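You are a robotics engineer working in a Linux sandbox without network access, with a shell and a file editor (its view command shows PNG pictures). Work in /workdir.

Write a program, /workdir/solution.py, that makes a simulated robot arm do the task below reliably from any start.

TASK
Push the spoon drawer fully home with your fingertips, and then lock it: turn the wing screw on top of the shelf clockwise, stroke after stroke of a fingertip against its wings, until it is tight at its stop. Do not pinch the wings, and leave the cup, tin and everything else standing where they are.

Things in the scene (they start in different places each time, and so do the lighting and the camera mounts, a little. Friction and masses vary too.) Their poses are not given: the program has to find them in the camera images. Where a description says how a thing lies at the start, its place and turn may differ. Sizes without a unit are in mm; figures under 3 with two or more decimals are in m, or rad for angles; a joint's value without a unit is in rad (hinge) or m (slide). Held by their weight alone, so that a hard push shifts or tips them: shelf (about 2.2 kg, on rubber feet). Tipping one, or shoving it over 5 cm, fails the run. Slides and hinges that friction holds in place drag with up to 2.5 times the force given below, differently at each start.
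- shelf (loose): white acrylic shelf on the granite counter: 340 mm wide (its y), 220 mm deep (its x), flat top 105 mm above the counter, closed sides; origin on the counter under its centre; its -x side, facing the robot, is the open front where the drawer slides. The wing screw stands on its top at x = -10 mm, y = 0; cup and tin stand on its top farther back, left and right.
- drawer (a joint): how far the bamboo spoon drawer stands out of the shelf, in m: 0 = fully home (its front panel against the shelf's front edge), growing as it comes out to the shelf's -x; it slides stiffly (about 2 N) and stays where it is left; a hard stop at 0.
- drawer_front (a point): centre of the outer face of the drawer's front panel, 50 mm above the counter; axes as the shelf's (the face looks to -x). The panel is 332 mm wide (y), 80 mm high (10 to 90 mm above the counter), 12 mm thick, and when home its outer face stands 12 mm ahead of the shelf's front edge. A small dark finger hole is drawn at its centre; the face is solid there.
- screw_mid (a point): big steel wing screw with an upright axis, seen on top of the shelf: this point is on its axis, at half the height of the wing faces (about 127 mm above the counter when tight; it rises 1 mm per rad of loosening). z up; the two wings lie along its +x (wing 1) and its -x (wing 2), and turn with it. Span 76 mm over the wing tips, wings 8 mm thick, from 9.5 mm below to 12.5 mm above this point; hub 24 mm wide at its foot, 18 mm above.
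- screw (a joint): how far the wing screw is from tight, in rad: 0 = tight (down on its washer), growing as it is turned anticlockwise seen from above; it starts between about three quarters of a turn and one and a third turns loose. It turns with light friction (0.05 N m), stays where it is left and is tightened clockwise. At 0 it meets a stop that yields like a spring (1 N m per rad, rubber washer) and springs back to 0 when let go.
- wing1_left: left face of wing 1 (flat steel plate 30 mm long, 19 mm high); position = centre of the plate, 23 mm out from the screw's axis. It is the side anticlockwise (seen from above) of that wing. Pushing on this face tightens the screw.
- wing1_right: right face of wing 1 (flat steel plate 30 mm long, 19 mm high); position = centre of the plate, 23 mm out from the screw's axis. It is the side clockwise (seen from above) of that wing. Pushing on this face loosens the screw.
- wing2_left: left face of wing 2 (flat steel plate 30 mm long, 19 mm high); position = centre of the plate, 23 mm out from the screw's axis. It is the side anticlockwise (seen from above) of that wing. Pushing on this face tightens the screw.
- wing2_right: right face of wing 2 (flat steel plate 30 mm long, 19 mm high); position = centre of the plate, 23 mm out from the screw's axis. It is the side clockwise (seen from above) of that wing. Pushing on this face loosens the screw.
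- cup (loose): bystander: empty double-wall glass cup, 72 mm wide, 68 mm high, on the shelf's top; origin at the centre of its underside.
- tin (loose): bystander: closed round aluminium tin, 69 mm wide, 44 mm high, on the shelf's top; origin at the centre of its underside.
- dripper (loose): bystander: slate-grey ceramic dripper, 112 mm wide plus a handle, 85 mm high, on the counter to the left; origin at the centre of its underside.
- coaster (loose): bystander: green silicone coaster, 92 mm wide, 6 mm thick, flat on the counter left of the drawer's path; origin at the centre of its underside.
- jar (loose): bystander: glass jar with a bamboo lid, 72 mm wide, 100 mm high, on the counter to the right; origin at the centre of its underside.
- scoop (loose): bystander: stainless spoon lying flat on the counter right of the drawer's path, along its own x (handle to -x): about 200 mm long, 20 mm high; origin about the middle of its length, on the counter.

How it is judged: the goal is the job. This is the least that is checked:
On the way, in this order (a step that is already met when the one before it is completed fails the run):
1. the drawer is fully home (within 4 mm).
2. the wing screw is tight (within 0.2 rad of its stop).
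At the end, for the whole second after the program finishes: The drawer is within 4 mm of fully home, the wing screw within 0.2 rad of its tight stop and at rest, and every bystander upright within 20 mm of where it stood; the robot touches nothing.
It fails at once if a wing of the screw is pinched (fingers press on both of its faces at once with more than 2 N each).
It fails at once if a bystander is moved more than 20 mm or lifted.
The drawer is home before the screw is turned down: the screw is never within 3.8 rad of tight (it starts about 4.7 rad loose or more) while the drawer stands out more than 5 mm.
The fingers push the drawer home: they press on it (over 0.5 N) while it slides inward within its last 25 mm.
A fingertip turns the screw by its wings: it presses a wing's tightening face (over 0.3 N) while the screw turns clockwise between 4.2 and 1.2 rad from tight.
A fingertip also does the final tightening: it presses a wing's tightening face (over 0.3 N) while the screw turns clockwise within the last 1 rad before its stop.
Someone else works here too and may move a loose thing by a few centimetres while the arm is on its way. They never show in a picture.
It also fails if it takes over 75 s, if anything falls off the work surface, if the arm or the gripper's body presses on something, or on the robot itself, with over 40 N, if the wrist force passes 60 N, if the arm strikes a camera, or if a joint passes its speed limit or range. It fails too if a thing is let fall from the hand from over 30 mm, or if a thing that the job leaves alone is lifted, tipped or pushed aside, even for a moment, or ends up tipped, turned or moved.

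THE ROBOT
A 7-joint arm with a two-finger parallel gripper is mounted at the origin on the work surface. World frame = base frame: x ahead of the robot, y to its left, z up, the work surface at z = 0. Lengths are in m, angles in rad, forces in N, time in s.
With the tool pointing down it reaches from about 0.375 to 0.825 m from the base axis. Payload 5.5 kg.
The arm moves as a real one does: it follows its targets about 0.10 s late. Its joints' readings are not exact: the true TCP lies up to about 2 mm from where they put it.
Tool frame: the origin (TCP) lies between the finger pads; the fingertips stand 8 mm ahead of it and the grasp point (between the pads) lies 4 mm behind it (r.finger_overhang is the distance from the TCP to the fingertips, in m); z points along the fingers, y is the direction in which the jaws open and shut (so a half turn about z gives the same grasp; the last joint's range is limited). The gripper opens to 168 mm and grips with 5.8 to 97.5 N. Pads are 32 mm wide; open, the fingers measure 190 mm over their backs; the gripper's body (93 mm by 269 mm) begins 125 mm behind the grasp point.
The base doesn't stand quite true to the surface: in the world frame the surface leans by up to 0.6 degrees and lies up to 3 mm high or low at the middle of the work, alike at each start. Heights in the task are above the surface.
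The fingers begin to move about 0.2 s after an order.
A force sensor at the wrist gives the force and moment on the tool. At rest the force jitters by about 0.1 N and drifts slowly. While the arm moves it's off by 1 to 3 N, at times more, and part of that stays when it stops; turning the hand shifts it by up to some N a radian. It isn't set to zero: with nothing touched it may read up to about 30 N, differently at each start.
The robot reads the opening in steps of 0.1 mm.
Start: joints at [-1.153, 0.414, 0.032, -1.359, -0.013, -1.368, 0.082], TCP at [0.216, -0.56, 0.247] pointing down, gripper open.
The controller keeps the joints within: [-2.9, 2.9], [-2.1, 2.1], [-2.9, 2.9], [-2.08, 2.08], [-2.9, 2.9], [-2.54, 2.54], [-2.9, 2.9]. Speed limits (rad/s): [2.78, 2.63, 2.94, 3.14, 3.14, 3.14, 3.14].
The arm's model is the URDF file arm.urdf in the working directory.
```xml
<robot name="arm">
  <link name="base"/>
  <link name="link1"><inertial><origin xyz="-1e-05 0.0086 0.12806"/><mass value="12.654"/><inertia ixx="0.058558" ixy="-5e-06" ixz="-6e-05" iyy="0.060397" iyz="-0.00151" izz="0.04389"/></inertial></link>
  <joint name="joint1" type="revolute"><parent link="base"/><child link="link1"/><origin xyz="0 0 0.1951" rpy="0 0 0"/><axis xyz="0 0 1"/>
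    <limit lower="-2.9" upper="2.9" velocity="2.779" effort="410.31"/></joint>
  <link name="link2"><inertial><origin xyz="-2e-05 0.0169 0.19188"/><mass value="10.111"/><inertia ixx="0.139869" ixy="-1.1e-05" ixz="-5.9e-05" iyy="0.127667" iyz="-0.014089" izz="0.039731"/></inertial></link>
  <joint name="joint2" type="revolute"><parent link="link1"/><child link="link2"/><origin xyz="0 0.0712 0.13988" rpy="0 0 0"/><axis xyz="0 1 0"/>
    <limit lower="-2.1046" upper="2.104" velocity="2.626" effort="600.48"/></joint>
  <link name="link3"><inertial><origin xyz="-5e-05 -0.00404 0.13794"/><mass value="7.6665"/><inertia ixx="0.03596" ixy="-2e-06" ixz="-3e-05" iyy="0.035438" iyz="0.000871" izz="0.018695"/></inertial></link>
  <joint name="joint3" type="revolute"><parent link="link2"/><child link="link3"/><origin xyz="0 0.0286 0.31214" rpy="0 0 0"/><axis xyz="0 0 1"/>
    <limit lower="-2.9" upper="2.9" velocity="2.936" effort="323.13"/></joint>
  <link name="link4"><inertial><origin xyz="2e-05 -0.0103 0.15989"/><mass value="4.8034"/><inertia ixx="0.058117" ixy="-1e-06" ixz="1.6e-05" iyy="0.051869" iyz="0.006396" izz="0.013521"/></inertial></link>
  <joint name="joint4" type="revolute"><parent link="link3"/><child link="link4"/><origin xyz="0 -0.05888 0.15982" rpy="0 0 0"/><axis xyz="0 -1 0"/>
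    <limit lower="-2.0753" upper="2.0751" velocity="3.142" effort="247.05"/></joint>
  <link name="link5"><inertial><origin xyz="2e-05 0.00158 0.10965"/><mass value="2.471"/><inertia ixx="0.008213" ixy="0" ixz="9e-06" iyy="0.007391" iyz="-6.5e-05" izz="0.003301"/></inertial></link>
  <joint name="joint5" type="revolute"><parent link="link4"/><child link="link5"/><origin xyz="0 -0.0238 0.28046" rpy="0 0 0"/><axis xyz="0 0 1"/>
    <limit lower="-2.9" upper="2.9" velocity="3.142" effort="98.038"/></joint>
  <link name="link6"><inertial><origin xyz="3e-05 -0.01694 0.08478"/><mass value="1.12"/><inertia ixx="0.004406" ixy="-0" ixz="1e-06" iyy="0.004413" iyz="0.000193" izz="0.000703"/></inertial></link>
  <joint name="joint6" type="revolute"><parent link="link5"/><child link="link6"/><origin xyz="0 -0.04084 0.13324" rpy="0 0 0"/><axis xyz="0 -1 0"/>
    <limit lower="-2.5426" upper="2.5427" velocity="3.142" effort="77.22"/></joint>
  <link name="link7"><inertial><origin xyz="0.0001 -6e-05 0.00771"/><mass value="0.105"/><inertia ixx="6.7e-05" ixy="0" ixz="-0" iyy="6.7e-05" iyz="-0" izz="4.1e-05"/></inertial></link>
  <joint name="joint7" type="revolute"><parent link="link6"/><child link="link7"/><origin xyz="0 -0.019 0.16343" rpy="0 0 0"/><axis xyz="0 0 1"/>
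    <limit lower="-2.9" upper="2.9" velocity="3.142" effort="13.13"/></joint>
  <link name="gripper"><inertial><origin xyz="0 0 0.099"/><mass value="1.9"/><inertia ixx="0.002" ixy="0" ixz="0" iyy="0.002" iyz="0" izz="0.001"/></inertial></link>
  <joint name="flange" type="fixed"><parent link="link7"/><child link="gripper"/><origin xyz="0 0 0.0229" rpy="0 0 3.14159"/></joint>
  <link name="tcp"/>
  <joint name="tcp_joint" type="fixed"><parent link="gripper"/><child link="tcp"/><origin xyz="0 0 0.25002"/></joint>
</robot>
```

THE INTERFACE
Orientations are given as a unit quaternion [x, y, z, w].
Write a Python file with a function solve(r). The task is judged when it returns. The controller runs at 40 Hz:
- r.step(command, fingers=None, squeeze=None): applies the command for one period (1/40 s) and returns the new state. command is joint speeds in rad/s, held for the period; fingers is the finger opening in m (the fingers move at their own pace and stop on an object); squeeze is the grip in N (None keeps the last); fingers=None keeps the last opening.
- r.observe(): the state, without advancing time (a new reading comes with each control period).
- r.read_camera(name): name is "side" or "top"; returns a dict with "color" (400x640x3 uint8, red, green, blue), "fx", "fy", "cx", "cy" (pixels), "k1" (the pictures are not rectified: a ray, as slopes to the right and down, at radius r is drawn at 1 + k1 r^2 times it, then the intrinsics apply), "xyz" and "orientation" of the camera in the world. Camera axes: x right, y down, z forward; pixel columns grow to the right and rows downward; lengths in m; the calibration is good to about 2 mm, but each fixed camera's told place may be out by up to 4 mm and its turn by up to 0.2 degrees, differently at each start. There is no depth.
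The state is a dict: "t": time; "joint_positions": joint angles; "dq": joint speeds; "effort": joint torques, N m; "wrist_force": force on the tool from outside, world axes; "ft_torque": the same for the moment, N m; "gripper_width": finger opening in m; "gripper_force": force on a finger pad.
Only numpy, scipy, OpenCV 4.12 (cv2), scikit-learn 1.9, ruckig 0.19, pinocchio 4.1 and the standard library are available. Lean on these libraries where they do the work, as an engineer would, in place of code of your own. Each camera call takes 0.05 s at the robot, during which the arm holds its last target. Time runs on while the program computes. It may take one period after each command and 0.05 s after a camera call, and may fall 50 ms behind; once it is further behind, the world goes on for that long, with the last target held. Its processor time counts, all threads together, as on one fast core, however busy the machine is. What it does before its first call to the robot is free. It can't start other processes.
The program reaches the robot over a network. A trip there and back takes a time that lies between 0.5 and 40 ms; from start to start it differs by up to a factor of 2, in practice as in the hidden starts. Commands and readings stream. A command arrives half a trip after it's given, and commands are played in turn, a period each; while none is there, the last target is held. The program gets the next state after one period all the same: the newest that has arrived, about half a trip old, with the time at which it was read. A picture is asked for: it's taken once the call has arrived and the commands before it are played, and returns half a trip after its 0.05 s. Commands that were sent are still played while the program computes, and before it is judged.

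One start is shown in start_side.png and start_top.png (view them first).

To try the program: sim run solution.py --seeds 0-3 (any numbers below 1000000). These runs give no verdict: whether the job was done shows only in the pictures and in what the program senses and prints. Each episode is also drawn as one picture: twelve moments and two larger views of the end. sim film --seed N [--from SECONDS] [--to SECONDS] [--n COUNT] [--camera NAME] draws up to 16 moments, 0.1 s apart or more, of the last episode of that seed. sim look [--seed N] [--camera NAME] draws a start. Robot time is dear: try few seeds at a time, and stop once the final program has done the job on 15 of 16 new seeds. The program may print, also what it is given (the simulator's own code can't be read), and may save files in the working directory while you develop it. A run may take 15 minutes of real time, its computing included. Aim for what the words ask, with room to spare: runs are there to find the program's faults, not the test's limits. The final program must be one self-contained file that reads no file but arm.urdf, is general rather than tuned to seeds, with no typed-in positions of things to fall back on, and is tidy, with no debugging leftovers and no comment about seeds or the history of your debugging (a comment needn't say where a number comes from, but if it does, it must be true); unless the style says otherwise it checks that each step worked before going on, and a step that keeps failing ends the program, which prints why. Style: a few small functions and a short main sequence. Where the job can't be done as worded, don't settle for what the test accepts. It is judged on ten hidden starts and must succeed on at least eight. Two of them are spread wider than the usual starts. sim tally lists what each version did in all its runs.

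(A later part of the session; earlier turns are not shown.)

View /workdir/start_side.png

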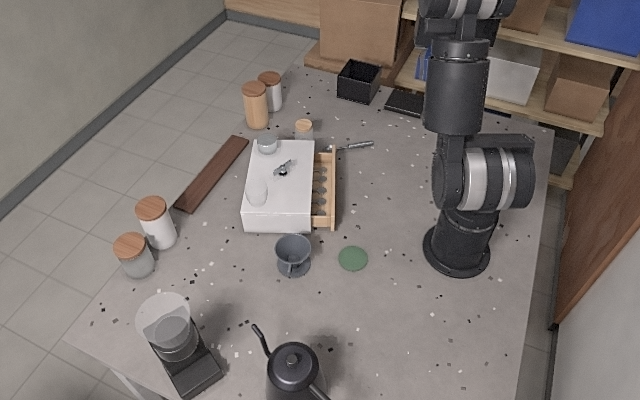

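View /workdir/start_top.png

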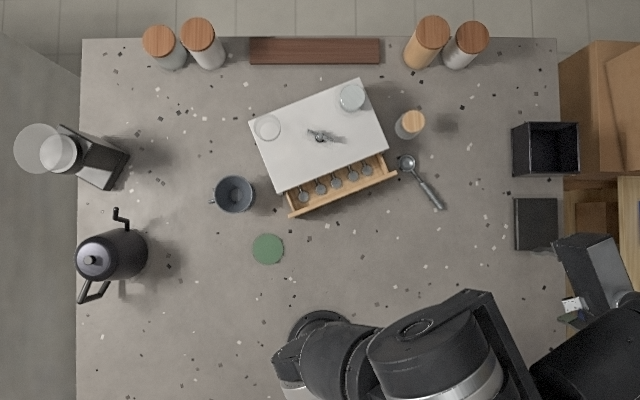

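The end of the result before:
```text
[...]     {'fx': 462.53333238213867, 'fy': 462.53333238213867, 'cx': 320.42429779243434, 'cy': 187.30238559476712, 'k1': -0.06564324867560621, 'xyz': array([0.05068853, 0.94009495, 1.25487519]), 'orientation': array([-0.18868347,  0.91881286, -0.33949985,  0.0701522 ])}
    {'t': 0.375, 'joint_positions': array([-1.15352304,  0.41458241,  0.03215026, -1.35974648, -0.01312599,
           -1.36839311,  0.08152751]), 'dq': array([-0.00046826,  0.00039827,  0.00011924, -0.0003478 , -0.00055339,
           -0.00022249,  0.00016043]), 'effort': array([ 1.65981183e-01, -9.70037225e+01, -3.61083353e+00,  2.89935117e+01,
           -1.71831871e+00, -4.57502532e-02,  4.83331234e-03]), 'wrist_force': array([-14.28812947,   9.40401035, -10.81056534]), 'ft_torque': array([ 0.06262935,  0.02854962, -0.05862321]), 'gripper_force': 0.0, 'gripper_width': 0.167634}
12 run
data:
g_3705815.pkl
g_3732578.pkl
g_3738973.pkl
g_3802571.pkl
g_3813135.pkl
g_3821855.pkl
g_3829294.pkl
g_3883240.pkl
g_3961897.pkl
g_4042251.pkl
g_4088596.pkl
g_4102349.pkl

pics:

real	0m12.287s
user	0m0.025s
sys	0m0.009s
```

```bash
cd /workdir; i=0; for k in 3883240 3732578 3829294 3961897 3738973 3821855 4102349 3705815 4042251 3813135 4088596 3802571; do mv data/g_$k.pkl data/s$i.pkl; i=$((i+1)); done
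cat > m.py <<'E'
import pickle,cv2,numpy as np
D=[pickle.load(open(f'data/s{i}.pkl','rb')) for i in range(12)]
for n,(x,y) in (('top',(190,40)),('side',(170,90))):
    t=[cv2.resize(d[n][0]['color'][y:y+210,x:x+260,::-1],None,fx=1.8,fy=1.8,interpolation=cv2.INTER_CUBIC) for d in D]
    cv2.imwrite(f'm_{n}.png',np.vstack([np.hstack(t[i:i+4]) for i in (0,4,8)]))
a=[x['color'].astype(float) for x in D[0]['top']];print((a[0]-a[1]).std())
t=[cv2.resize(D[0][n][0]['color'][y:y+160,x:x+170,::-1],None,fx=5,fy=5,interpolation=cv2.INTER_CUBIC) for n,(x,y) in (('top',(240,70)),('side',(210,110)))]
cv2.imwrite('z.png',np.hstack(t))
E
python3 m.py
```

View /workdir/m_top.png

View /workdir/m_side.png

View /workdir/z.png

```text
2.4170778061378595
```

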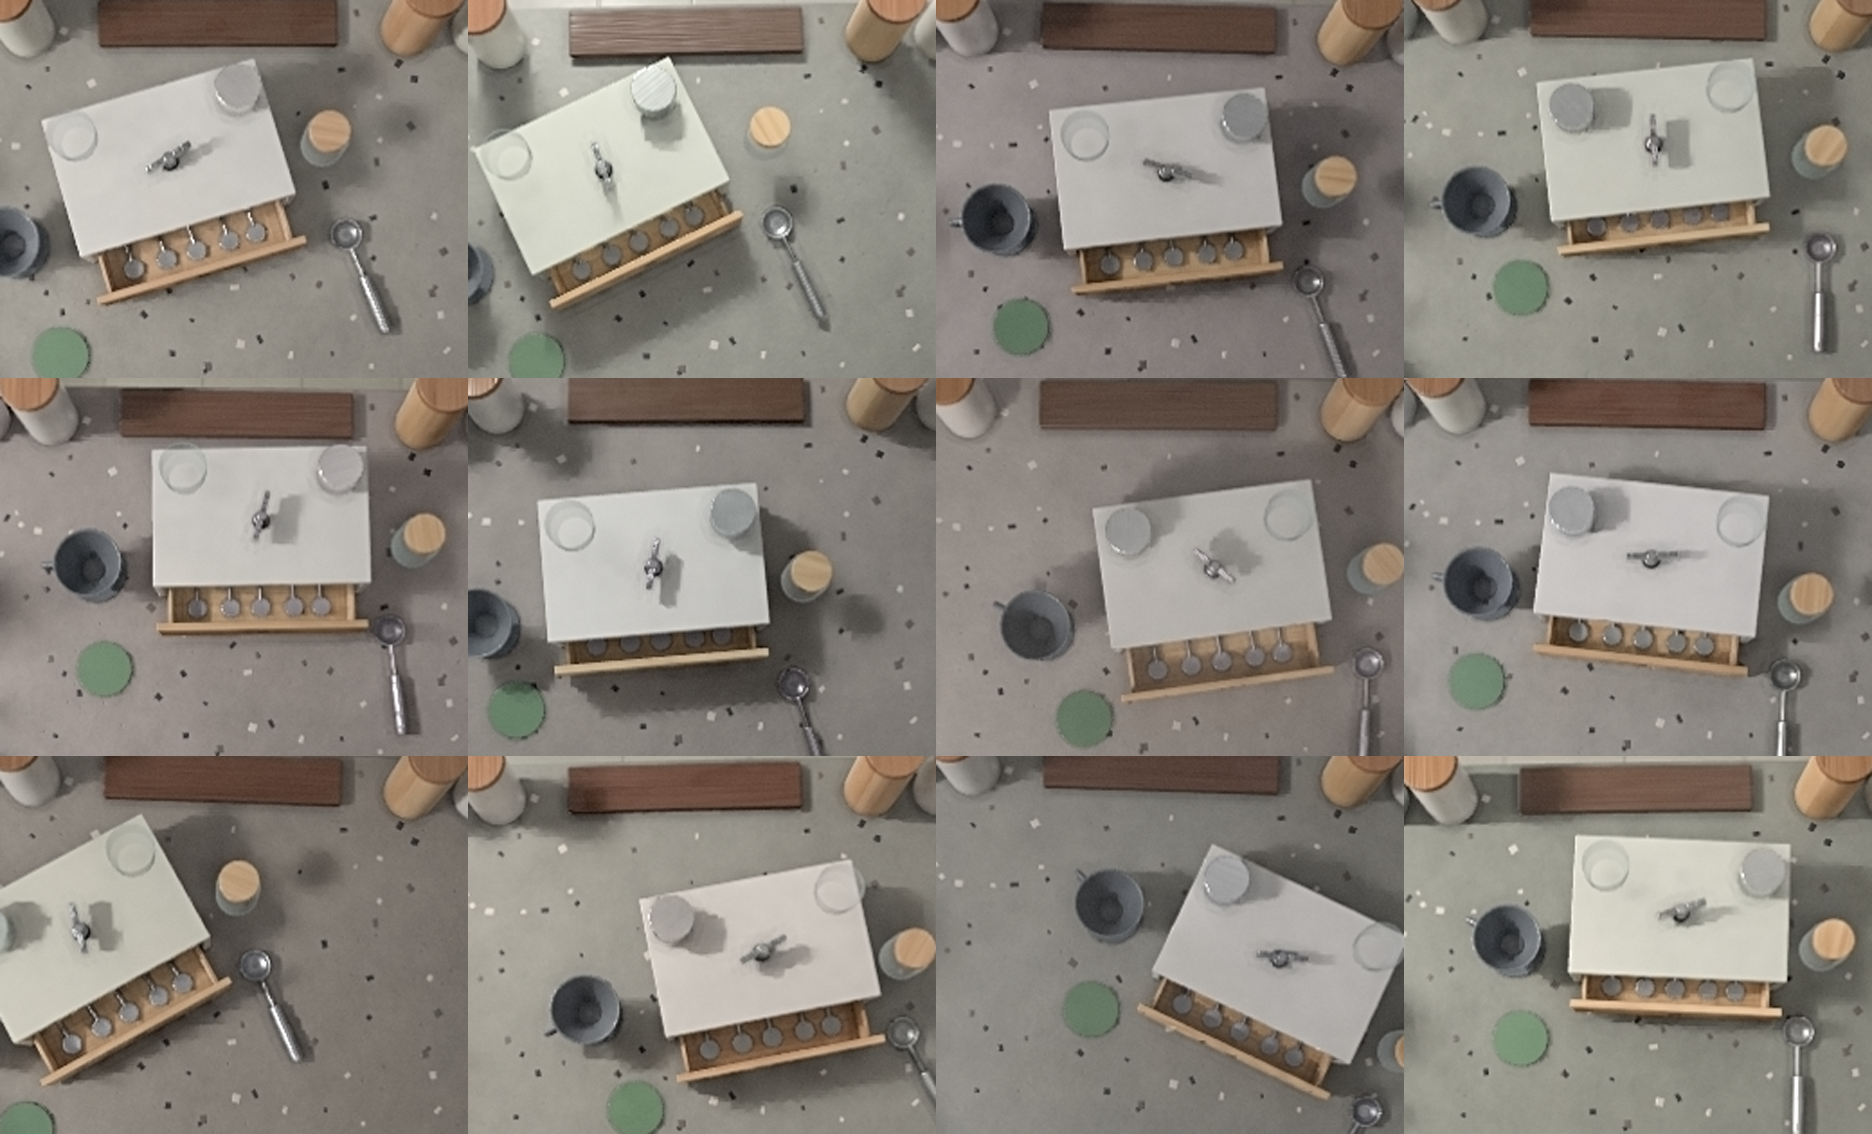

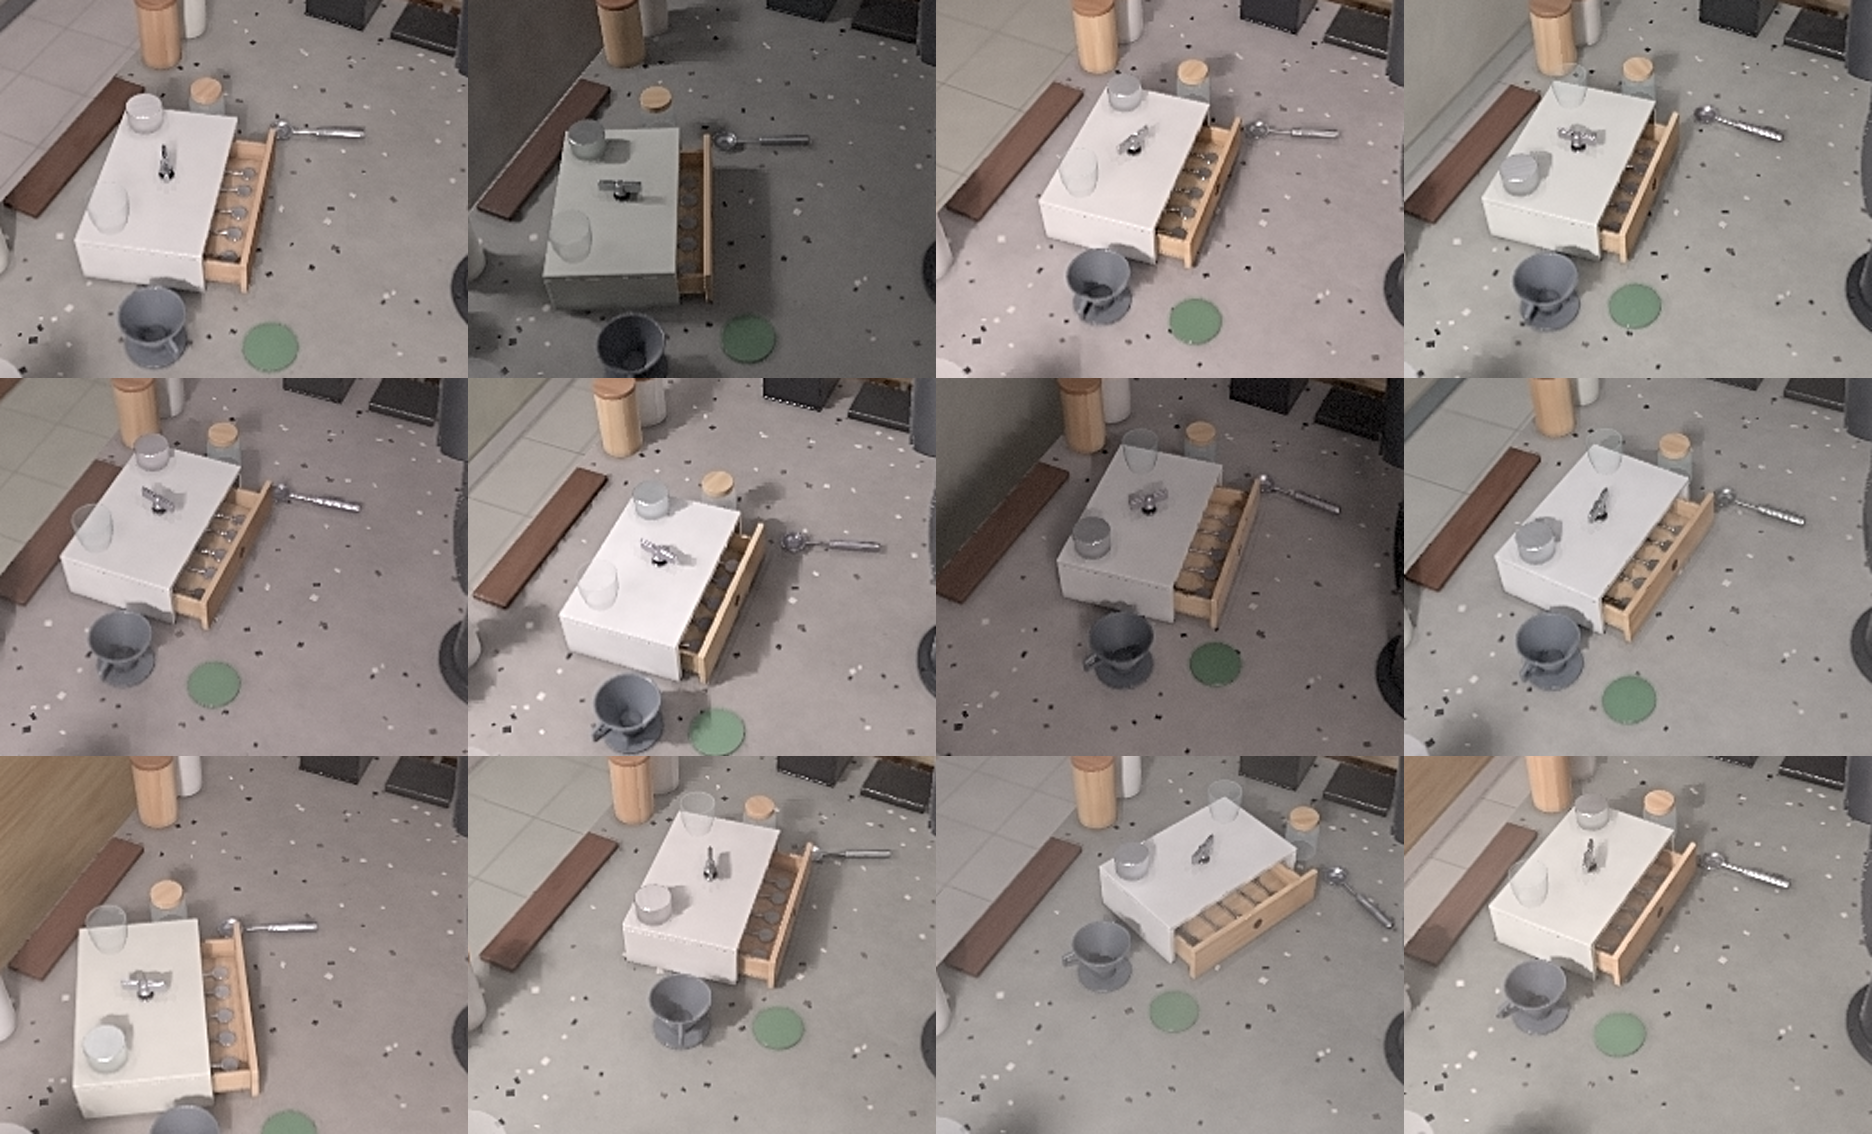

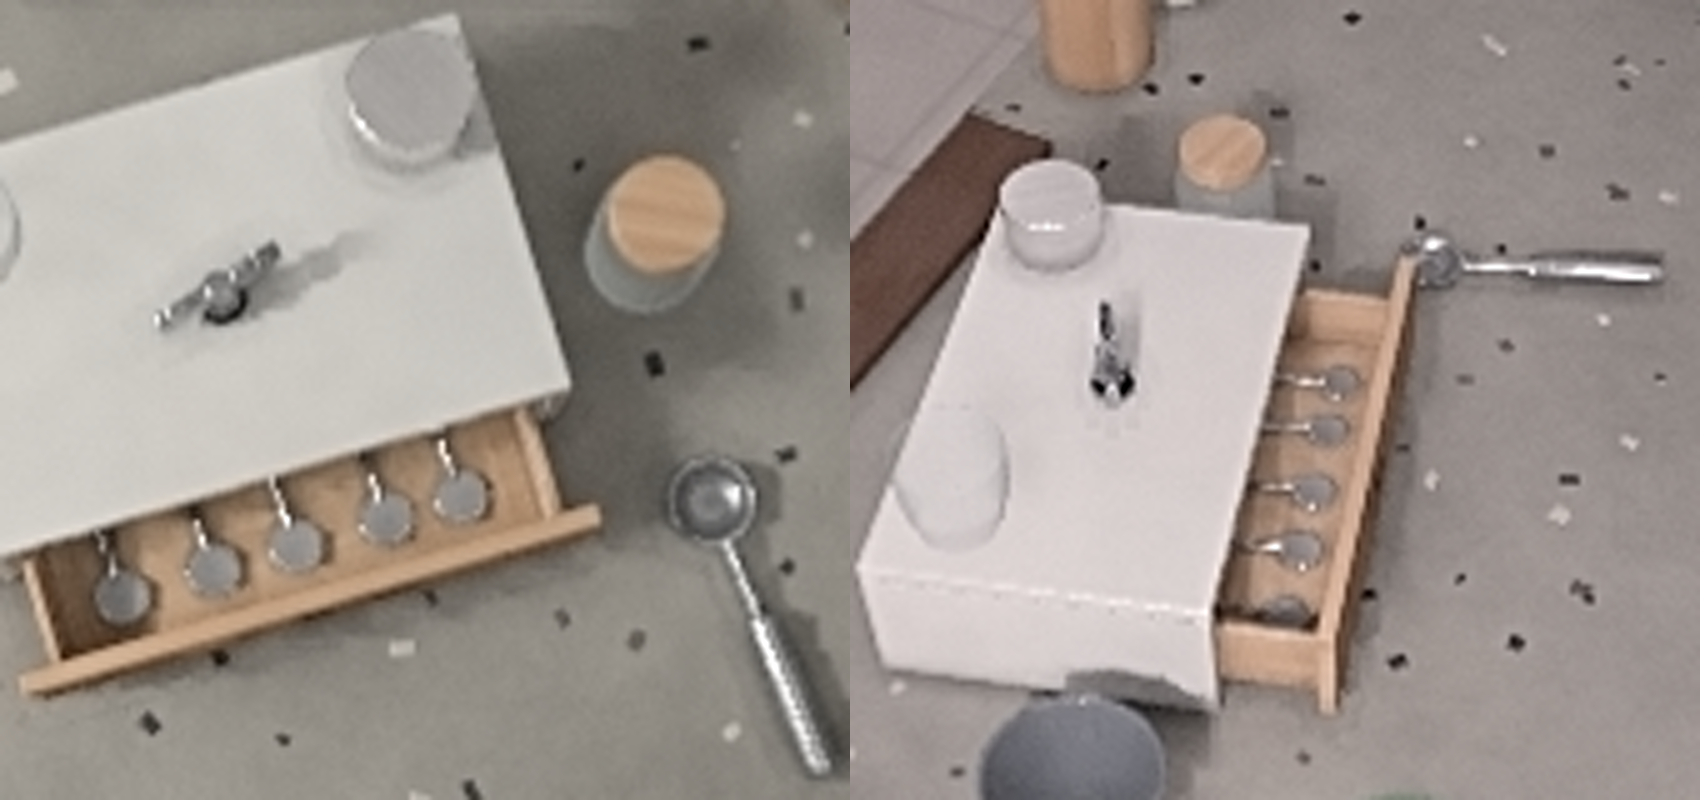

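```bash
cd /workdir; cat > probe.py <<'E'
import pickle, numpy as np, pinocchio as pin
from scipy.spatial.transform import Rotation as Rot
M=pin.buildModelFromUrdf('arm.urdf');D=M.createData();F=M.getFrameId('tcp')
def fk(q):
    pin.framesForwardKinematics(M,D,q);return D.oMf[F].copy()
def ik(p,R,q):
    q=q.copy()
    for _ in range(200):
        T=fk(q);e=np.r_[p-T.translation,pin.log3(R@T.rotation.T)]
        J=pin.computeFrameJacobian(M,D,q,F,pin.LOCAL_WORLD_ALIGNED);J[:,2]=0
        q+=0.2*J.T@np.linalg.solve(J@J.T+1e-4*np.eye(6),e)
    return q
def down(y): return Rot.from_euler('xz',[np.pi,y]).as_matrix()
def solve(r):
    q=r.observe()['joint_positions'].copy();log=[];pics=[]
    print(fk(q))
    def go(g,T):
        nonlocal q
        a=q.copy();n=int(T*40)
        for i in range(n+16):
            s=min(1,(i+1)/n);s=s**3*(10-15*s+6*s*s);t=a+(g-a)*s
            st=r.step((t-q)*40,fingers=0.,squeeze=30);q=t;log.append((q,st))
        print(g.round(2),(st['joint_positions']-q).round(4),st['gripper_width'])
        pics.append((st,r.read_camera('top'),r.read_camera('side')))
    go(ik(np.array([.58,0,.25]),down(np.pi),q),2)
    g=q.copy();g[6]-=1.2;go(g,1.5)
    g=q.copy();g[6]+=2.4;go(g,4)
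    go(np.array([0,-0.9,0,-1.4,0,-1.07,0]),3)
    go(np.array([0,-0.9,0,-1.4,0,-1.07,1.57]),1.5)
    pickle.dump((log,pics),open('data/probe.pkl','wb'))
if __name__=='__main__':
    q=np.array([0,-0.9,0,-1.4,0,-1.07,0]);print(fk(q),[D.oMi[i].translation.round(2) for i in range(8)])
    q0=np.array([-1.153, 0.414, 0.032, -1.359, -0.013, -1.368, 0.082]);print(fk(q0));a=ik(np.array([.58,0,.25]),down(np.pi),q0);print(a)
    for s in np.linspace(0,1,6): print(fk(a+(q-a)*s).translation.round(2),D.oMi[6].translation.round(2))
E
python3 probe.py
```

```text
  R =
-0.000796327 -2.11312e-09            1
 2.65359e-06           -1            0
           1  2.65359e-06  0.000796327
  p = 0.264989 -0.04272 0.991758
 [array([0., 0., 0.]), array([0. , 0. , 0.2]), array([0.  , 0.07, 0.33]), array([-0.24,  0.1 ,  0.53]), array([-0.37,  0.04,  0.63]), array([-0.24,  0.02,  0.87]), array([-0.17, -0.02,  0.99]), array([-0.01, -0.04,  0.99])]
  R =
    0.359475    -0.933155  0.000468798
   -0.933154    -0.359475 -0.000660015
 0.000784418 -0.000200202           -1
  p =  0.216205 -0.560066  0.246647

[ 0.05100825  0.37018692  0.032      -1.41431341 -0.01184453 -1.35727953
  3.22494715]
[ 0.58 -0.    0.25] [0.58 0.02 0.69]
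[ 0.61 -0.01  0.41] [0.47 0.01 0.82]
[ 0.59 -0.02  0.57] [ 0.33 -0.01  0.93]
[ 0.53 -0.03  0.73] [ 0.17 -0.01  0.99]
[ 0.42 -0.04  0.88] [ 0.   -0.02  1.01]
[ 0.26 -0.04  0.99] [-0.17 -0.02  0.99]
```

```bash
cd /workdir; sed -i 's/down(np.pi)/down(0)/g; s/-0.9,0,-1.4,0,-1.07/-0.9,0,-1.9,0,-0.57/g' probe.py; python3 probe.py | tail -8; sim run probe.py --seeds 0; python3 - <<'E'
import pickle,cv2,numpy as np
log,p=pickle.load(open('data/probe.pkl','rb'))
cv2.imwrite('z.png',np.vstack([np.hstack([p[i][c]['color'][...,::-1] for i in (0,3,4)]) for c in (1,2)]))
np.set_printoptions(precision=3,suppress=True,linewidth=150)
for q,s in log[:350:6]: print(s['t'],q[[0,6]],s['joint_positions'][[0,6]],s['wrist_force']-log[0][1]['wrist_force'],s['ft_torque']-log[0][1]['ft_torque'],s['gripper_width'])
E
```

View /workdir/z.png

```text
[ 0.05100825  0.37018692  0.032      -1.41431341 -0.01184453 -1.35727953
  0.0833545 ]
[ 0.58 -0.    0.25] [0.58 0.02 0.69]
[ 0.61 -0.01  0.37] [0.47 0.01 0.78]
[ 0.61 -0.01  0.49] [ 0.35 -0.01  0.84]
[ 0.58 -0.02  0.62] [ 0.22 -0.01  0.88]
[ 0.51 -0.03  0.74] [ 0.1  -0.02  0.88]
[ 0.41 -0.04  0.85] [-0.02 -0.02  0.85]
seed 0: ran (15.95 s)
  peaks (forces smoothed over 0.04 s; joint_speed as a share of its limit): {'wrist_N': 2.09, 'joint_speed': 0.62}
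  printed:
      R =
        0.359618    -0.933099 -0.000314561
       -0.933099    -0.359618  0.000890956
    -0.000944473 -2.68872e-05           -1
      p =  0.215705 -0.559611  0.246008
    
    [ 0.05  0.37  0.03 -1.41 -0.01 -1.36  0.08] [ 0.0003 -0.0006 -0.      0.0006 -0.0003 -0.0002 -0.0001] 0.000402
    [ 0.05  0.37  0.03 -1.41 -0.01 -1.36 -1.12] [ 0.0003 -0.0007 -0.0001  0.0005 -0.0001  0.      0.0001] 0.000402
    [ 0.05  0.37  0.03 -1.41 -0.01 -1.36  1.28] [-0.0002 -0.0006 -0.0001  0.0005 -0.0001 -0.      0.    ] 0.000402
    [ 0.   -0.9   0.   -1.9   0.   -0.57  0.  ] [ 0.      0.0003 -0.      0.0006 -0.      0.     -0.0001] 0.000402
    [ 0.   -0.9   0.   -1.9   0.   -0.57  1.57] [ 0.0001 -0.0005 -0.0001  0.0002 -0.      0.     -0.0002] 0.000402
seed 0 drawn, picture: /workdir/pics/film_13_0.png
1 run
0.0167 [-1.153  0.082] [-1.153  0.081] [0. 0. 0.] [0. 0. 0.] 0.167634
0.1667 [-1.146  0.082] [-1.153  0.081] [-0.161 -0.093  0.077] [-0.008  0.012 -0.004] 0.167634
0.3167 [-1.114  0.082] [-1.143  0.082] [-2.337 -0.558  0.674] [-0.083  0.197 -0.017] 0.15249200000000002
0.4667 [-1.044  0.082] [-1.1    0.081] [-1.896 -1.034 -0.226] [-0.118  0.191 -0.006] 0.1206
0.6167 [-0.937  0.082] [-1.019  0.082] [-3.482 -0.679 -1.17 ] [-0.192  0.17  -0.017] 0.08777
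0.7667 [-0.797  0.082] [-0.902  0.082] [-4.664 -2.562  2.774] [-0.244  0.074 -0.027] 0.05494
0.9167 [-0.636  0.082] [-0.755  0.082] [-1.    -2.962 -2.869] [-0.297 -0.056 -0.054] 0.02211
1.0667 [-0.467  0.083] [-0.589  0.082] [-0.111  1.995 -0.139] [-0.269 -0.167 -0.081] 0.00134
1.2167 [-0.306  0.083] [-0.42   0.081] [ 2.904  0.67  -1.983] [-0.203 -0.245 -0.109] 0.000402
1.3667 [-0.166  0.083] [-0.262  0.081] [ 0.306  4.256 -1.659] [-0.123 -0.255 -0.136] 0.000402
1.5167 [-0.058  0.083] [-0.129  0.082] [ 0.987  3.26  -0.479] [-0.066 -0.234 -0.157] 0.000402
1.6667 [0.011 0.083] [-0.031  0.082] [0.344 0.726 0.147] [-0.036 -0.191 -0.175] 0.000402
1.8167 [0.044 0.083] [0.028 0.082] [-1.247  1.875 -1.062] [-0.063 -0.175 -0.192] 0.000402
1.9667 [0.051 0.083] [0.05  0.083] [-0.483  0.676 -0.294] [-0.13  -0.179 -0.195] 0.000402
2.1167 [0.051 0.083] [0.051 0.083] [-1.182 -0.219 -0.356] [-0.274 -0.179 -0.197] 0.000402
2.2667 [0.051 0.083] [0.051 0.083] [-1.221 -0.197 -0.295] [-0.267 -0.166 -0.2  ] 0.000402
2.5417 [0.051 0.083] [0.051 0.083] [-1.328 -0.216 -0.663] [-0.27  -0.173 -0.196] 0.000402
2.6917 [0.051 0.068] [0.051 0.083] [-1.102 -0.093 -0.591] [-0.272 -0.173 -0.203] 0.000402
2.8417 [ 0.051 -0.002] [0.051 0.051] [-1.066 -0.679 -0.168] [-0.28  -0.184 -0.21 ] 0.000402
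2.9917 [ 0.051 -0.14 ] [ 0.051 -0.039] [-1.336 -1.379 -0.139] [-0.278 -0.208 -0.23 ] 0.000402
3.1417 [ 0.051 -0.333] [ 0.051 -0.193] [-1.217 -0.882  0.035] [-0.313 -0.246 -0.251] 0.000402
3.2917 [ 0.051 -0.554] [ 0.051 -0.396] [-0.973 -0.968 -0.496] [-0.295 -0.31  -0.282] 0.000402
3.4417 [ 0.051 -0.77 ] [ 0.051 -0.616] [-1.438 -0.987  0.849] [-0.278 -0.366 -0.312] 0.000402
3.5917 [ 0.051 -0.947] [ 0.051 -0.821] [-1.414 -0.551 -0.256] [-0.244 -0.432 -0.325] 0.000402
3.7417 [ 0.051 -1.061] [ 0.051 -0.98 ] [-1.459 -1.576 -0.346] [-0.208 -0.465 -0.335] 0.000402
3.8917 [ 0.051 -1.11 ] [ 0.051 -1.075] [-0.768 -1.192 -0.646] [-0.204 -0.491 -0.339] 0.000402
4.0417 [ 0.051 -1.117] [ 0.051 -1.111] [-1.07  -0.896  0.139] [-0.184 -0.492 -0.341] 0.000402
4.1917 [ 0.051 -1.117] [ 0.051 -1.116] [-1.224 -1.105 -0.118] [-0.188 -0.5   -0.352] 0.000402
4.3417 [ 0.051 -1.117] [ 0.051 -1.116] [-0.996 -1.015 -0.213] [-0.183 -0.496 -0.346] 0.000402
4.625 [ 0.051 -1.116] [ 0.051 -1.117] [-1.167 -1.129 -0.238] [-0.186 -0.498 -0.349] 0.000402
4.775 [ 0.051 -1.113] [ 0.051 -1.117] [-1.122 -1.136 -0.147] [-0.186 -0.497 -0.349] 0.000402
4.925 [ 0.051 -1.099] [ 0.051 -1.111] [-1.006 -1.056 -0.225] [-0.183 -0.498 -0.345] 0.000402
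5.075 [ 0.051 -1.072] [ 0.051 -1.093] [-0.952 -1.72  -0.563] [-0.202 -0.496 -0.345] 0.000402
5.225 [ 0.051 -1.028] [ 0.051 -1.06 ] [-0.609 -1.807  0.059] [-0.213 -0.485 -0.344] 0.000402
5.375 [ 0.051 -0.966] [ 0.051 -1.011] [-1.204 -0.801  0.02 ] [-0.213 -0.473 -0.344] 0.000402
5.525 [ 0.051 -0.884] [ 0.051 -0.943] [-1.173 -1.661  0.459] [-0.241 -0.463 -0.336] 0.000402
5.675 [ 0.051 -0.783] [ 0.051 -0.855] [-0.433 -1.197  0.379] [-0.251 -0.448 -0.331] 0.000402
5.825 [ 0.051 -0.664] [ 0.051 -0.749] [-0.908 -1.632  0.037] [-0.257 -0.408 -0.322] 0.000402
5.975 [ 0.051 -0.529] [ 0.051 -0.625] [-0.812 -1.358  0.624] [-0.269 -0.378 -0.312] 0.000402
6.125 [ 0.051 -0.381] [ 0.051 -0.486] [-1.347 -0.562 -0.05 ] [-0.291 -0.346 -0.291] 0.000402
6.275 [ 0.051 -0.222] [ 0.051 -0.335] [-2.111 -0.701 -0.027] [-0.281 -0.3   -0.274] 0.000402
6.425 [ 0.051 -0.057] [ 0.051 -0.175] [-2.237 -0.647 -0.917] [-0.278 -0.242 -0.24 ] 0.000402
6.575 [0.051 0.112] [ 0.051 -0.009] [-1.908 -0.783 -0.129] [-0.277 -0.206 -0.221] 0.000402
6.725 [0.051 0.279] [0.051 0.16 ] [-0.333 -0.592  0.364] [-0.263 -0.157 -0.178] 0.000402
6.875 [0.051 0.443] [0.051 0.326] [-0.507 -0.449  0.975] [-0.228 -0.116 -0.147] 0.000402
7.025 [0.051 0.598] [0.051 0.487] [-0.692 -0.857 -0.157] [-0.231 -0.076 -0.125] 0.000402
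7.175 [0.051 0.742] [0.051 0.64 ] [-1.224  0.55   0.252] [-0.172 -0.048 -0.097] 0.000402
7.325 [0.051 0.872] [0.051 0.78 ] [ 0.032  0.15  -0.228] [-0.147 -0.021 -0.072] 0.000402
7.475 [0.051 0.985] [0.051 0.905] [-0.62   0.482 -0.11 ] [-0.111 -0.024 -0.05 ] 0.000402
7.625 [0.051 1.08 ] [0.051 1.013] [-0.774  0.214 -1.16 ] [-0.073 -0.003 -0.037] 0.000402
7.775 [0.051 1.156] [0.051 1.102] [-0.458  0.453 -0.159] [-0.049  0.001 -0.018] 0.000402
7.925 [0.051 1.212] [0.051 1.172] [-0.408  0.749  0.313] [-0.043  0.005 -0.015] 0.000402
8.075 [0.051 1.25 ] [0.051 1.223] [-0.016  0.725 -0.324] [-0.018  0.004 -0.005] 0.000402
8.225 [0.051 1.272] [0.051 1.257] [-0.588 -0.003  0.377] [-0.005  0.019 -0.003] 0.000402
8.375 [0.051 1.282] [0.051 1.275] [-0.432 -0.482 -0.261] [-0.012  0.016  0.   ] 0.000402
8.525 [0.051 1.283] [0.051 1.282] [-0.515 -0.008 -0.056] [-0.002  0.013  0.003] 0.000402
8.675 [0.051 1.283] [0.051 1.283] [-0.418 -0.144 -0.131] [-0.003  0.014  0.001] 0.000402
8.825 [0.051 1.283] [0.051 1.283] [-0.395 -0.123 -0.001] [-0.01   0.007  0.006] 0.000402
9.1083 [0.051 1.283] [0.051 1.283] [-0.443 -0.182  0.044] [-0.001  0.007 -0.001] 0.000402
```

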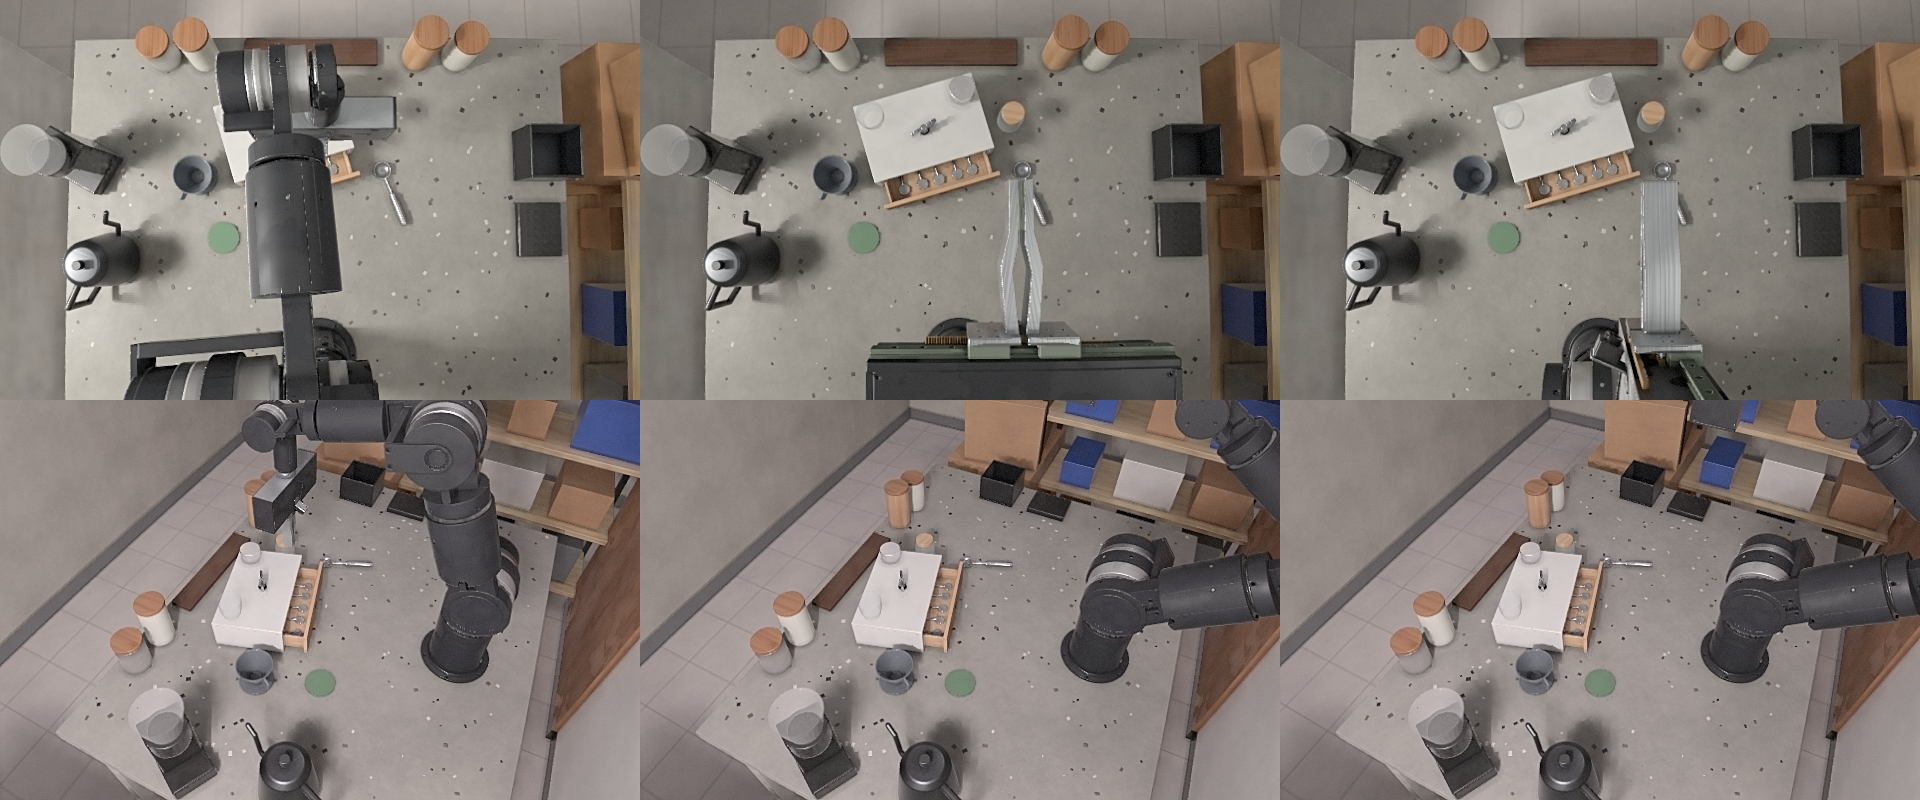

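```bash
cd /workdir; cat > vis.py <<'E'
import cv2
import numpy as np
from scipy.ndimage import gaussian_filter1d, map_coordinates
from scipy.optimize import least_squares
from scipy.spatial.transform import Rotation

SHELF_HALF = np.array([0.110, 0.170])
SHELF_TOP = 0.105
PANEL_HOME_X, PANEL_TOP = -0.122, 0.090
SCREW_XY = np.array([-0.010, 0.0])

def rot(angle):
    return np.array([[np.cos(angle), -np.sin(angle)], [np.sin(angle), np.cos(angle)]])

def to_world(pose, xy):
    """Points given in the plane frame pose = (x, y, yaw), in the world."""
    return pose[:2] + np.asarray(xy) @ rot(pose[2]).T

def grid(xs, ys):
    return np.stack(np.meshgrid(xs, ys, indexing="ij"), axis=-1)

def sample(view, xy, z):
    """The colours a camera sees at world points xy, at height z."""
    points = np.concatenate([xy, np.full(xy.shape[:-1] + (1,), z)], axis=-1)
    rays = (points - view["xyz"]) @ Rotation.from_quat(view["orientation"]).as_matrix()
    slopes = rays[..., :2] / rays[..., 2:]
    slopes *= 1 + view["k1"] * np.sum(slopes**2, axis=-1, keepdims=True)
    pixels = slopes * [view["fx"], view["fy"]] + [view["cx"], view["cy"]]
    return cv2.remap(view["color"], pixels.astype(np.float32), None, cv2.INTER_CUBIC)

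def search_shelf(view):
    """Rough shelf pose: the rectangle of its size that is whiter than its surround on every side."""
    cell, best = 0.005, (-np.inf, None)
    axis = np.arange(-0.5, 0.5, cell)
    a, b = np.round(SHELF_HALF / cell).astype(int)
    area = grid(axis, axis)
    for yaw in np.radians(np.arange(-60, 61, 4)):
        frame = np.array([0.6, 0.0, yaw])
        white = np.log(np.maximum(sample(view, to_world(frame, area), SHELF_TOP).min(-1), 5))
        rows, cols = cv2.blur(white, (2 * b - 5, 3)), cv2.blur(white, (3, 2 * a - 5))
        steps = [np.roll(im, s * (n - 3), k) - np.roll(im, s * (n + 3), k)
                 for im, n, k in ((rows, a, 0), (cols, b, 1)) for s in (-1, 1)]
        score = np.min(steps, axis=0) + 0.5*np.mean(steps, axis=0)
        at = np.unravel_index(score.argmax(), score.shape)
        if score[at] > best[0]:
            best = score[at], np.r_[to_world(frame, area[at]), yaw]
    return best[1]

def fit_shelf(view, pose):
    """Refine a shelf pose on the edges of its top; also gives the share of edge points that agree."""
    for reach in (0.020, 0.008):
        offsets = np.arange(-reach, reach, 0.0005)
        found, normals, halves = [], [], []
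        for normal in np.array([[-1, 0], [1, 0], [0, -1], [0, 1]]):
            half = abs(normal) @ SHELF_HALF
            facing = (view["xyz"][:2] - pose[:2]) @ rot(pose[2]) @ normal - half
            if normal[0] != -1 and facing > 0.01:
                continue  # a white wall shows below this edge
            along = np.linspace(-0.92, 0.92, 30)[:, None] * SHELF_HALF * abs(normal[::-1])
            lines = to_world(pose, along[:, None] + (half + offsets)[:, None] * normal)
            fall = gaussian_filter1d(sample(view, lines, SHELF_TOP).min(-1), 2, axis=1, order=1)
            found += list(lines[np.arange(len(lines)), fall.argmin(axis=1)])
            normals += [normal] * len(lines)
            halves += [half] * len(lines)
        found, normals, halves = map(np.array, (found, normals, halves))
        fit = least_squares(lambda p: np.sum((found - p[:2]) @ rot(p[2]) * normals, axis=1) - halves,
                            pose, loss="cauchy", f_scale=0.002)
        pose = fit.x
    return pose, np.mean(abs(fit.fun) < 0.003), np.median(fit.fun.reshape(-1,30),axis=1)

def find_drawer(view, shelf):
    out = np.arange(-0.02, 0.2, 0.001)
    color = sample(view, to_world(shelf, grid(PANEL_HOME_X - out, np.linspace(-0.15, 0.15, 40))), PANEL_TOP)
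    warmth = np.median(color[..., 0] - color[..., 2], axis=1)
    level = (warmth.max() + np.median(warmth[-40:])) / 2
    return out[np.flatnonzero(warmth > level)[-1]]

def find_wings(view, shelf, z=0.140):
    axis = np.arange(-0.05, 0.0505, 0.001)
    area = grid(axis, axis)
    angles = np.radians(np.arange(0, 180, 2))
    scores=[];ats=[]
    for angle in angles:
        im = sample(view, to_world(np.r_[to_world(shelf, SCREW_XY), angle], area), z).mean(-1)
        im = np.minimum(im/np.median(im),1)
        line = cv2.blur(im,(5,1))
        side = cv2.blur(im,(3,1))
        ridge = np.minimum(np.roll(side,8,1),np.roll(side,-8,1))-line
        a,b=ridge[14:35,44:57].mean(0),ridge[66:87,44:57].mean(0)
        s=(a+b)/2
        scores.append(s.max());ats.append(s.argmax()-6)
    scores=gaussian_filter1d(scores,1.5,mode='wrap')
    return angles[np.argmax(scores)], scores, ats[np.argmax(scores)]
E
cat > tv.py <<'E'
import pickle,time
from vis import *
np.set_printoptions(precision=3,suppress=True,linewidth=200)
T=[]
for i in range(12):
    d=pickle.load(open(f'data/s{i}.pkl','rb'))
    v={n:dict(d[n][0],color=np.mean([x['color'] for x in d[n][:2]],0).astype(np.float32)) for n in('top','side')}
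    t=time.process_time();c=search_shelf(v['top']);t1=time.process_time();p,q,m=fit_shelf(v['top'],c);p2,q2,m2=fit_shelf(v['side'],p);t2=time.process_time()
    a,s,o=find_wings(v['top'],p);t3=time.process_time()
    k=s.argmax();sec=np.roll(s,-k)[12:-12].max()
    out=find_drawer(v['top'],p)
    print(i,p,(c-p),round(q,2),(m*1e3).round(1),'side',p2-p,round(q2,2),(m2*1e3).round(1),'out %.3f r %.3f wing %.2f rel %.2f s %.2f/%.2f %d'%(out,np.linalg.norm(to_world(p,[-.122-out-.046,0])),a,(a-p[2])%np.pi,s.max(),sec,o))
    ax=np.arange(-.06,.06,.0004)
    im=sample(v['top'],to_world(np.r_[to_world(p,SCREW_XY),a],grid(ax,ax)),.140).clip(0,255).astype(np.uint8)[...,::-1].copy()
    cv2.rectangle(im,(140,55),(160,245),(0,0,255));T.append(im)
print(t1-t,t2-t1,t3-t2)
cv2.imwrite('z.png',np.vstack([np.hstack(T[i:i+6]) for i in (0,6)]))
E
python3 tv.py
```

View /workdir/z.png

```text
0 [0.787 0.491 0.497] [ 0.002 -0.006 -0.008] 0.46 [-0.6 -1.4  0.2] side [-0.    -0.004  0.089] 0.41 [-0.8 -0.2 -0.2] out 0.142 r 0.619 wing 2.69 rel 2.19 s 0.08/0.04 -4
1 [ 0.645  0.523 -1.019] [0.011 0.003 0.042] 0.48 [0.2 0.1] side [-0.002 -0.003  0.016] 0.53 [1.1 0.3 0.1] out -0.009 r 0.865 wing 0.66 rel 1.68 s 0.04/0.00 5
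2 [0.639 0.009 0.132] [0.004 0.007 0.008] 1.0 [0.6 0.7 1.  1. ] side [0.003 0.002 0.003] 0.89 [ 0.9  0.6 -0. ] out 0.059 r 0.414 wing 1.33 rel 1.19 s 0.19/0.04 -1
3 [0.786 0.484 0.581] [-0.002 -0.001 -0.093] 0.5 [-0.1 -0.  -0. ] side [ 0.01  -0.009 -0.022] 0.41 [ 0.6 -0.9 -0.6] out 0.096 r 0.659 wing 2.90 rel 2.32 s 0.07/0.05 -4
4 [ 0.689 -0.022  0.031] [ 0.002 -0.001  0.038] 0.98 [-0.1  0.1 -0.1  0.1] side [0.002 0.005 0.001] 0.91 [ 0.4  0.6 -0.3] out 0.061 r 0.462 wing 2.93 rel 2.90 s 0.25/0.01 1
5 [0.599 0.075 0.073] [-0.004  0.005 -0.004] 1.0 [0.6 0.6 0.  0.1] side [ 0.002 -0.     0.007] 0.79 [0.5 0.5 0.2] out 0.039 r 0.397 wing 2.93 rel 2.86 s 0.16/0.03 2
6 [ 0.611 -0.067  0.151] [-0.007  0.006 -0.012] 0.99 [0.6 0.5 0.9 1. ] side [ 0.004 -0.003 -0.004] 0.96 [ 2.  1. -0.] out 0.071 r 0.388 wing 0.91 rel 0.76 s 0.06/0.03 -5
7 [ 0.617  0.005 -0.081] [-0.007 -0.006  0.011] 1.0 [0.6 0.4 0.4 0.3] side [0.004 0.    0.001] 0.79 [ 4.2  0.8 -0. ] out 0.049 r 0.401 wing 1.64 rel 1.72 s 0.23/0.03 0
8 [0.618 0.235 0.53 ] [-0.003  0.004  0.028] 1.0 [0.2 0.5 0.5 0.5] side [-0.002 -0.005  0.002] 1.0 [0.4 0.5 0. ] out 0.067 r 0.432 wing 0.31 rel 2.93 s 0.18/0.05 -3
9 [ 0.602 -0.089  0.169] [ 0.004  0.004 -0.03 ] 0.98 [0.6 0.5 1.1 0.9] side [-0.006  0.01   0.003] 0.99 [-0.5 -0.4 -0.1] out 0.061 r 0.398 wing 2.06 rel 1.89 s 0.21/0.02 1
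10 [ 0.57  -0.175 -0.416] [-0.005 -0.001 -0.003] 0.98 [0.6 0.5 0.5 0.5] side [-0.003  0.007  0.004] 0.76 [4.5 0.8 0.1] out 0.056 r 0.375 wing 1.54 rel 1.95 s 0.17/0.03 0
11 [ 0.66  -0.048 -0.051] [ 0.007  0.004 -0.019] 1.0 [0.6 0.4 1.  0.5] side [ 0.009 -0.002 -0.001] 0.9 [ 0.5  0.6 -0.1] out 0.045 r 0.449 wing 1.85 rel 1.90 s 0.11/0.04 1
0.14334055499999998 0.010549796000000278 0.08927821500000022
```

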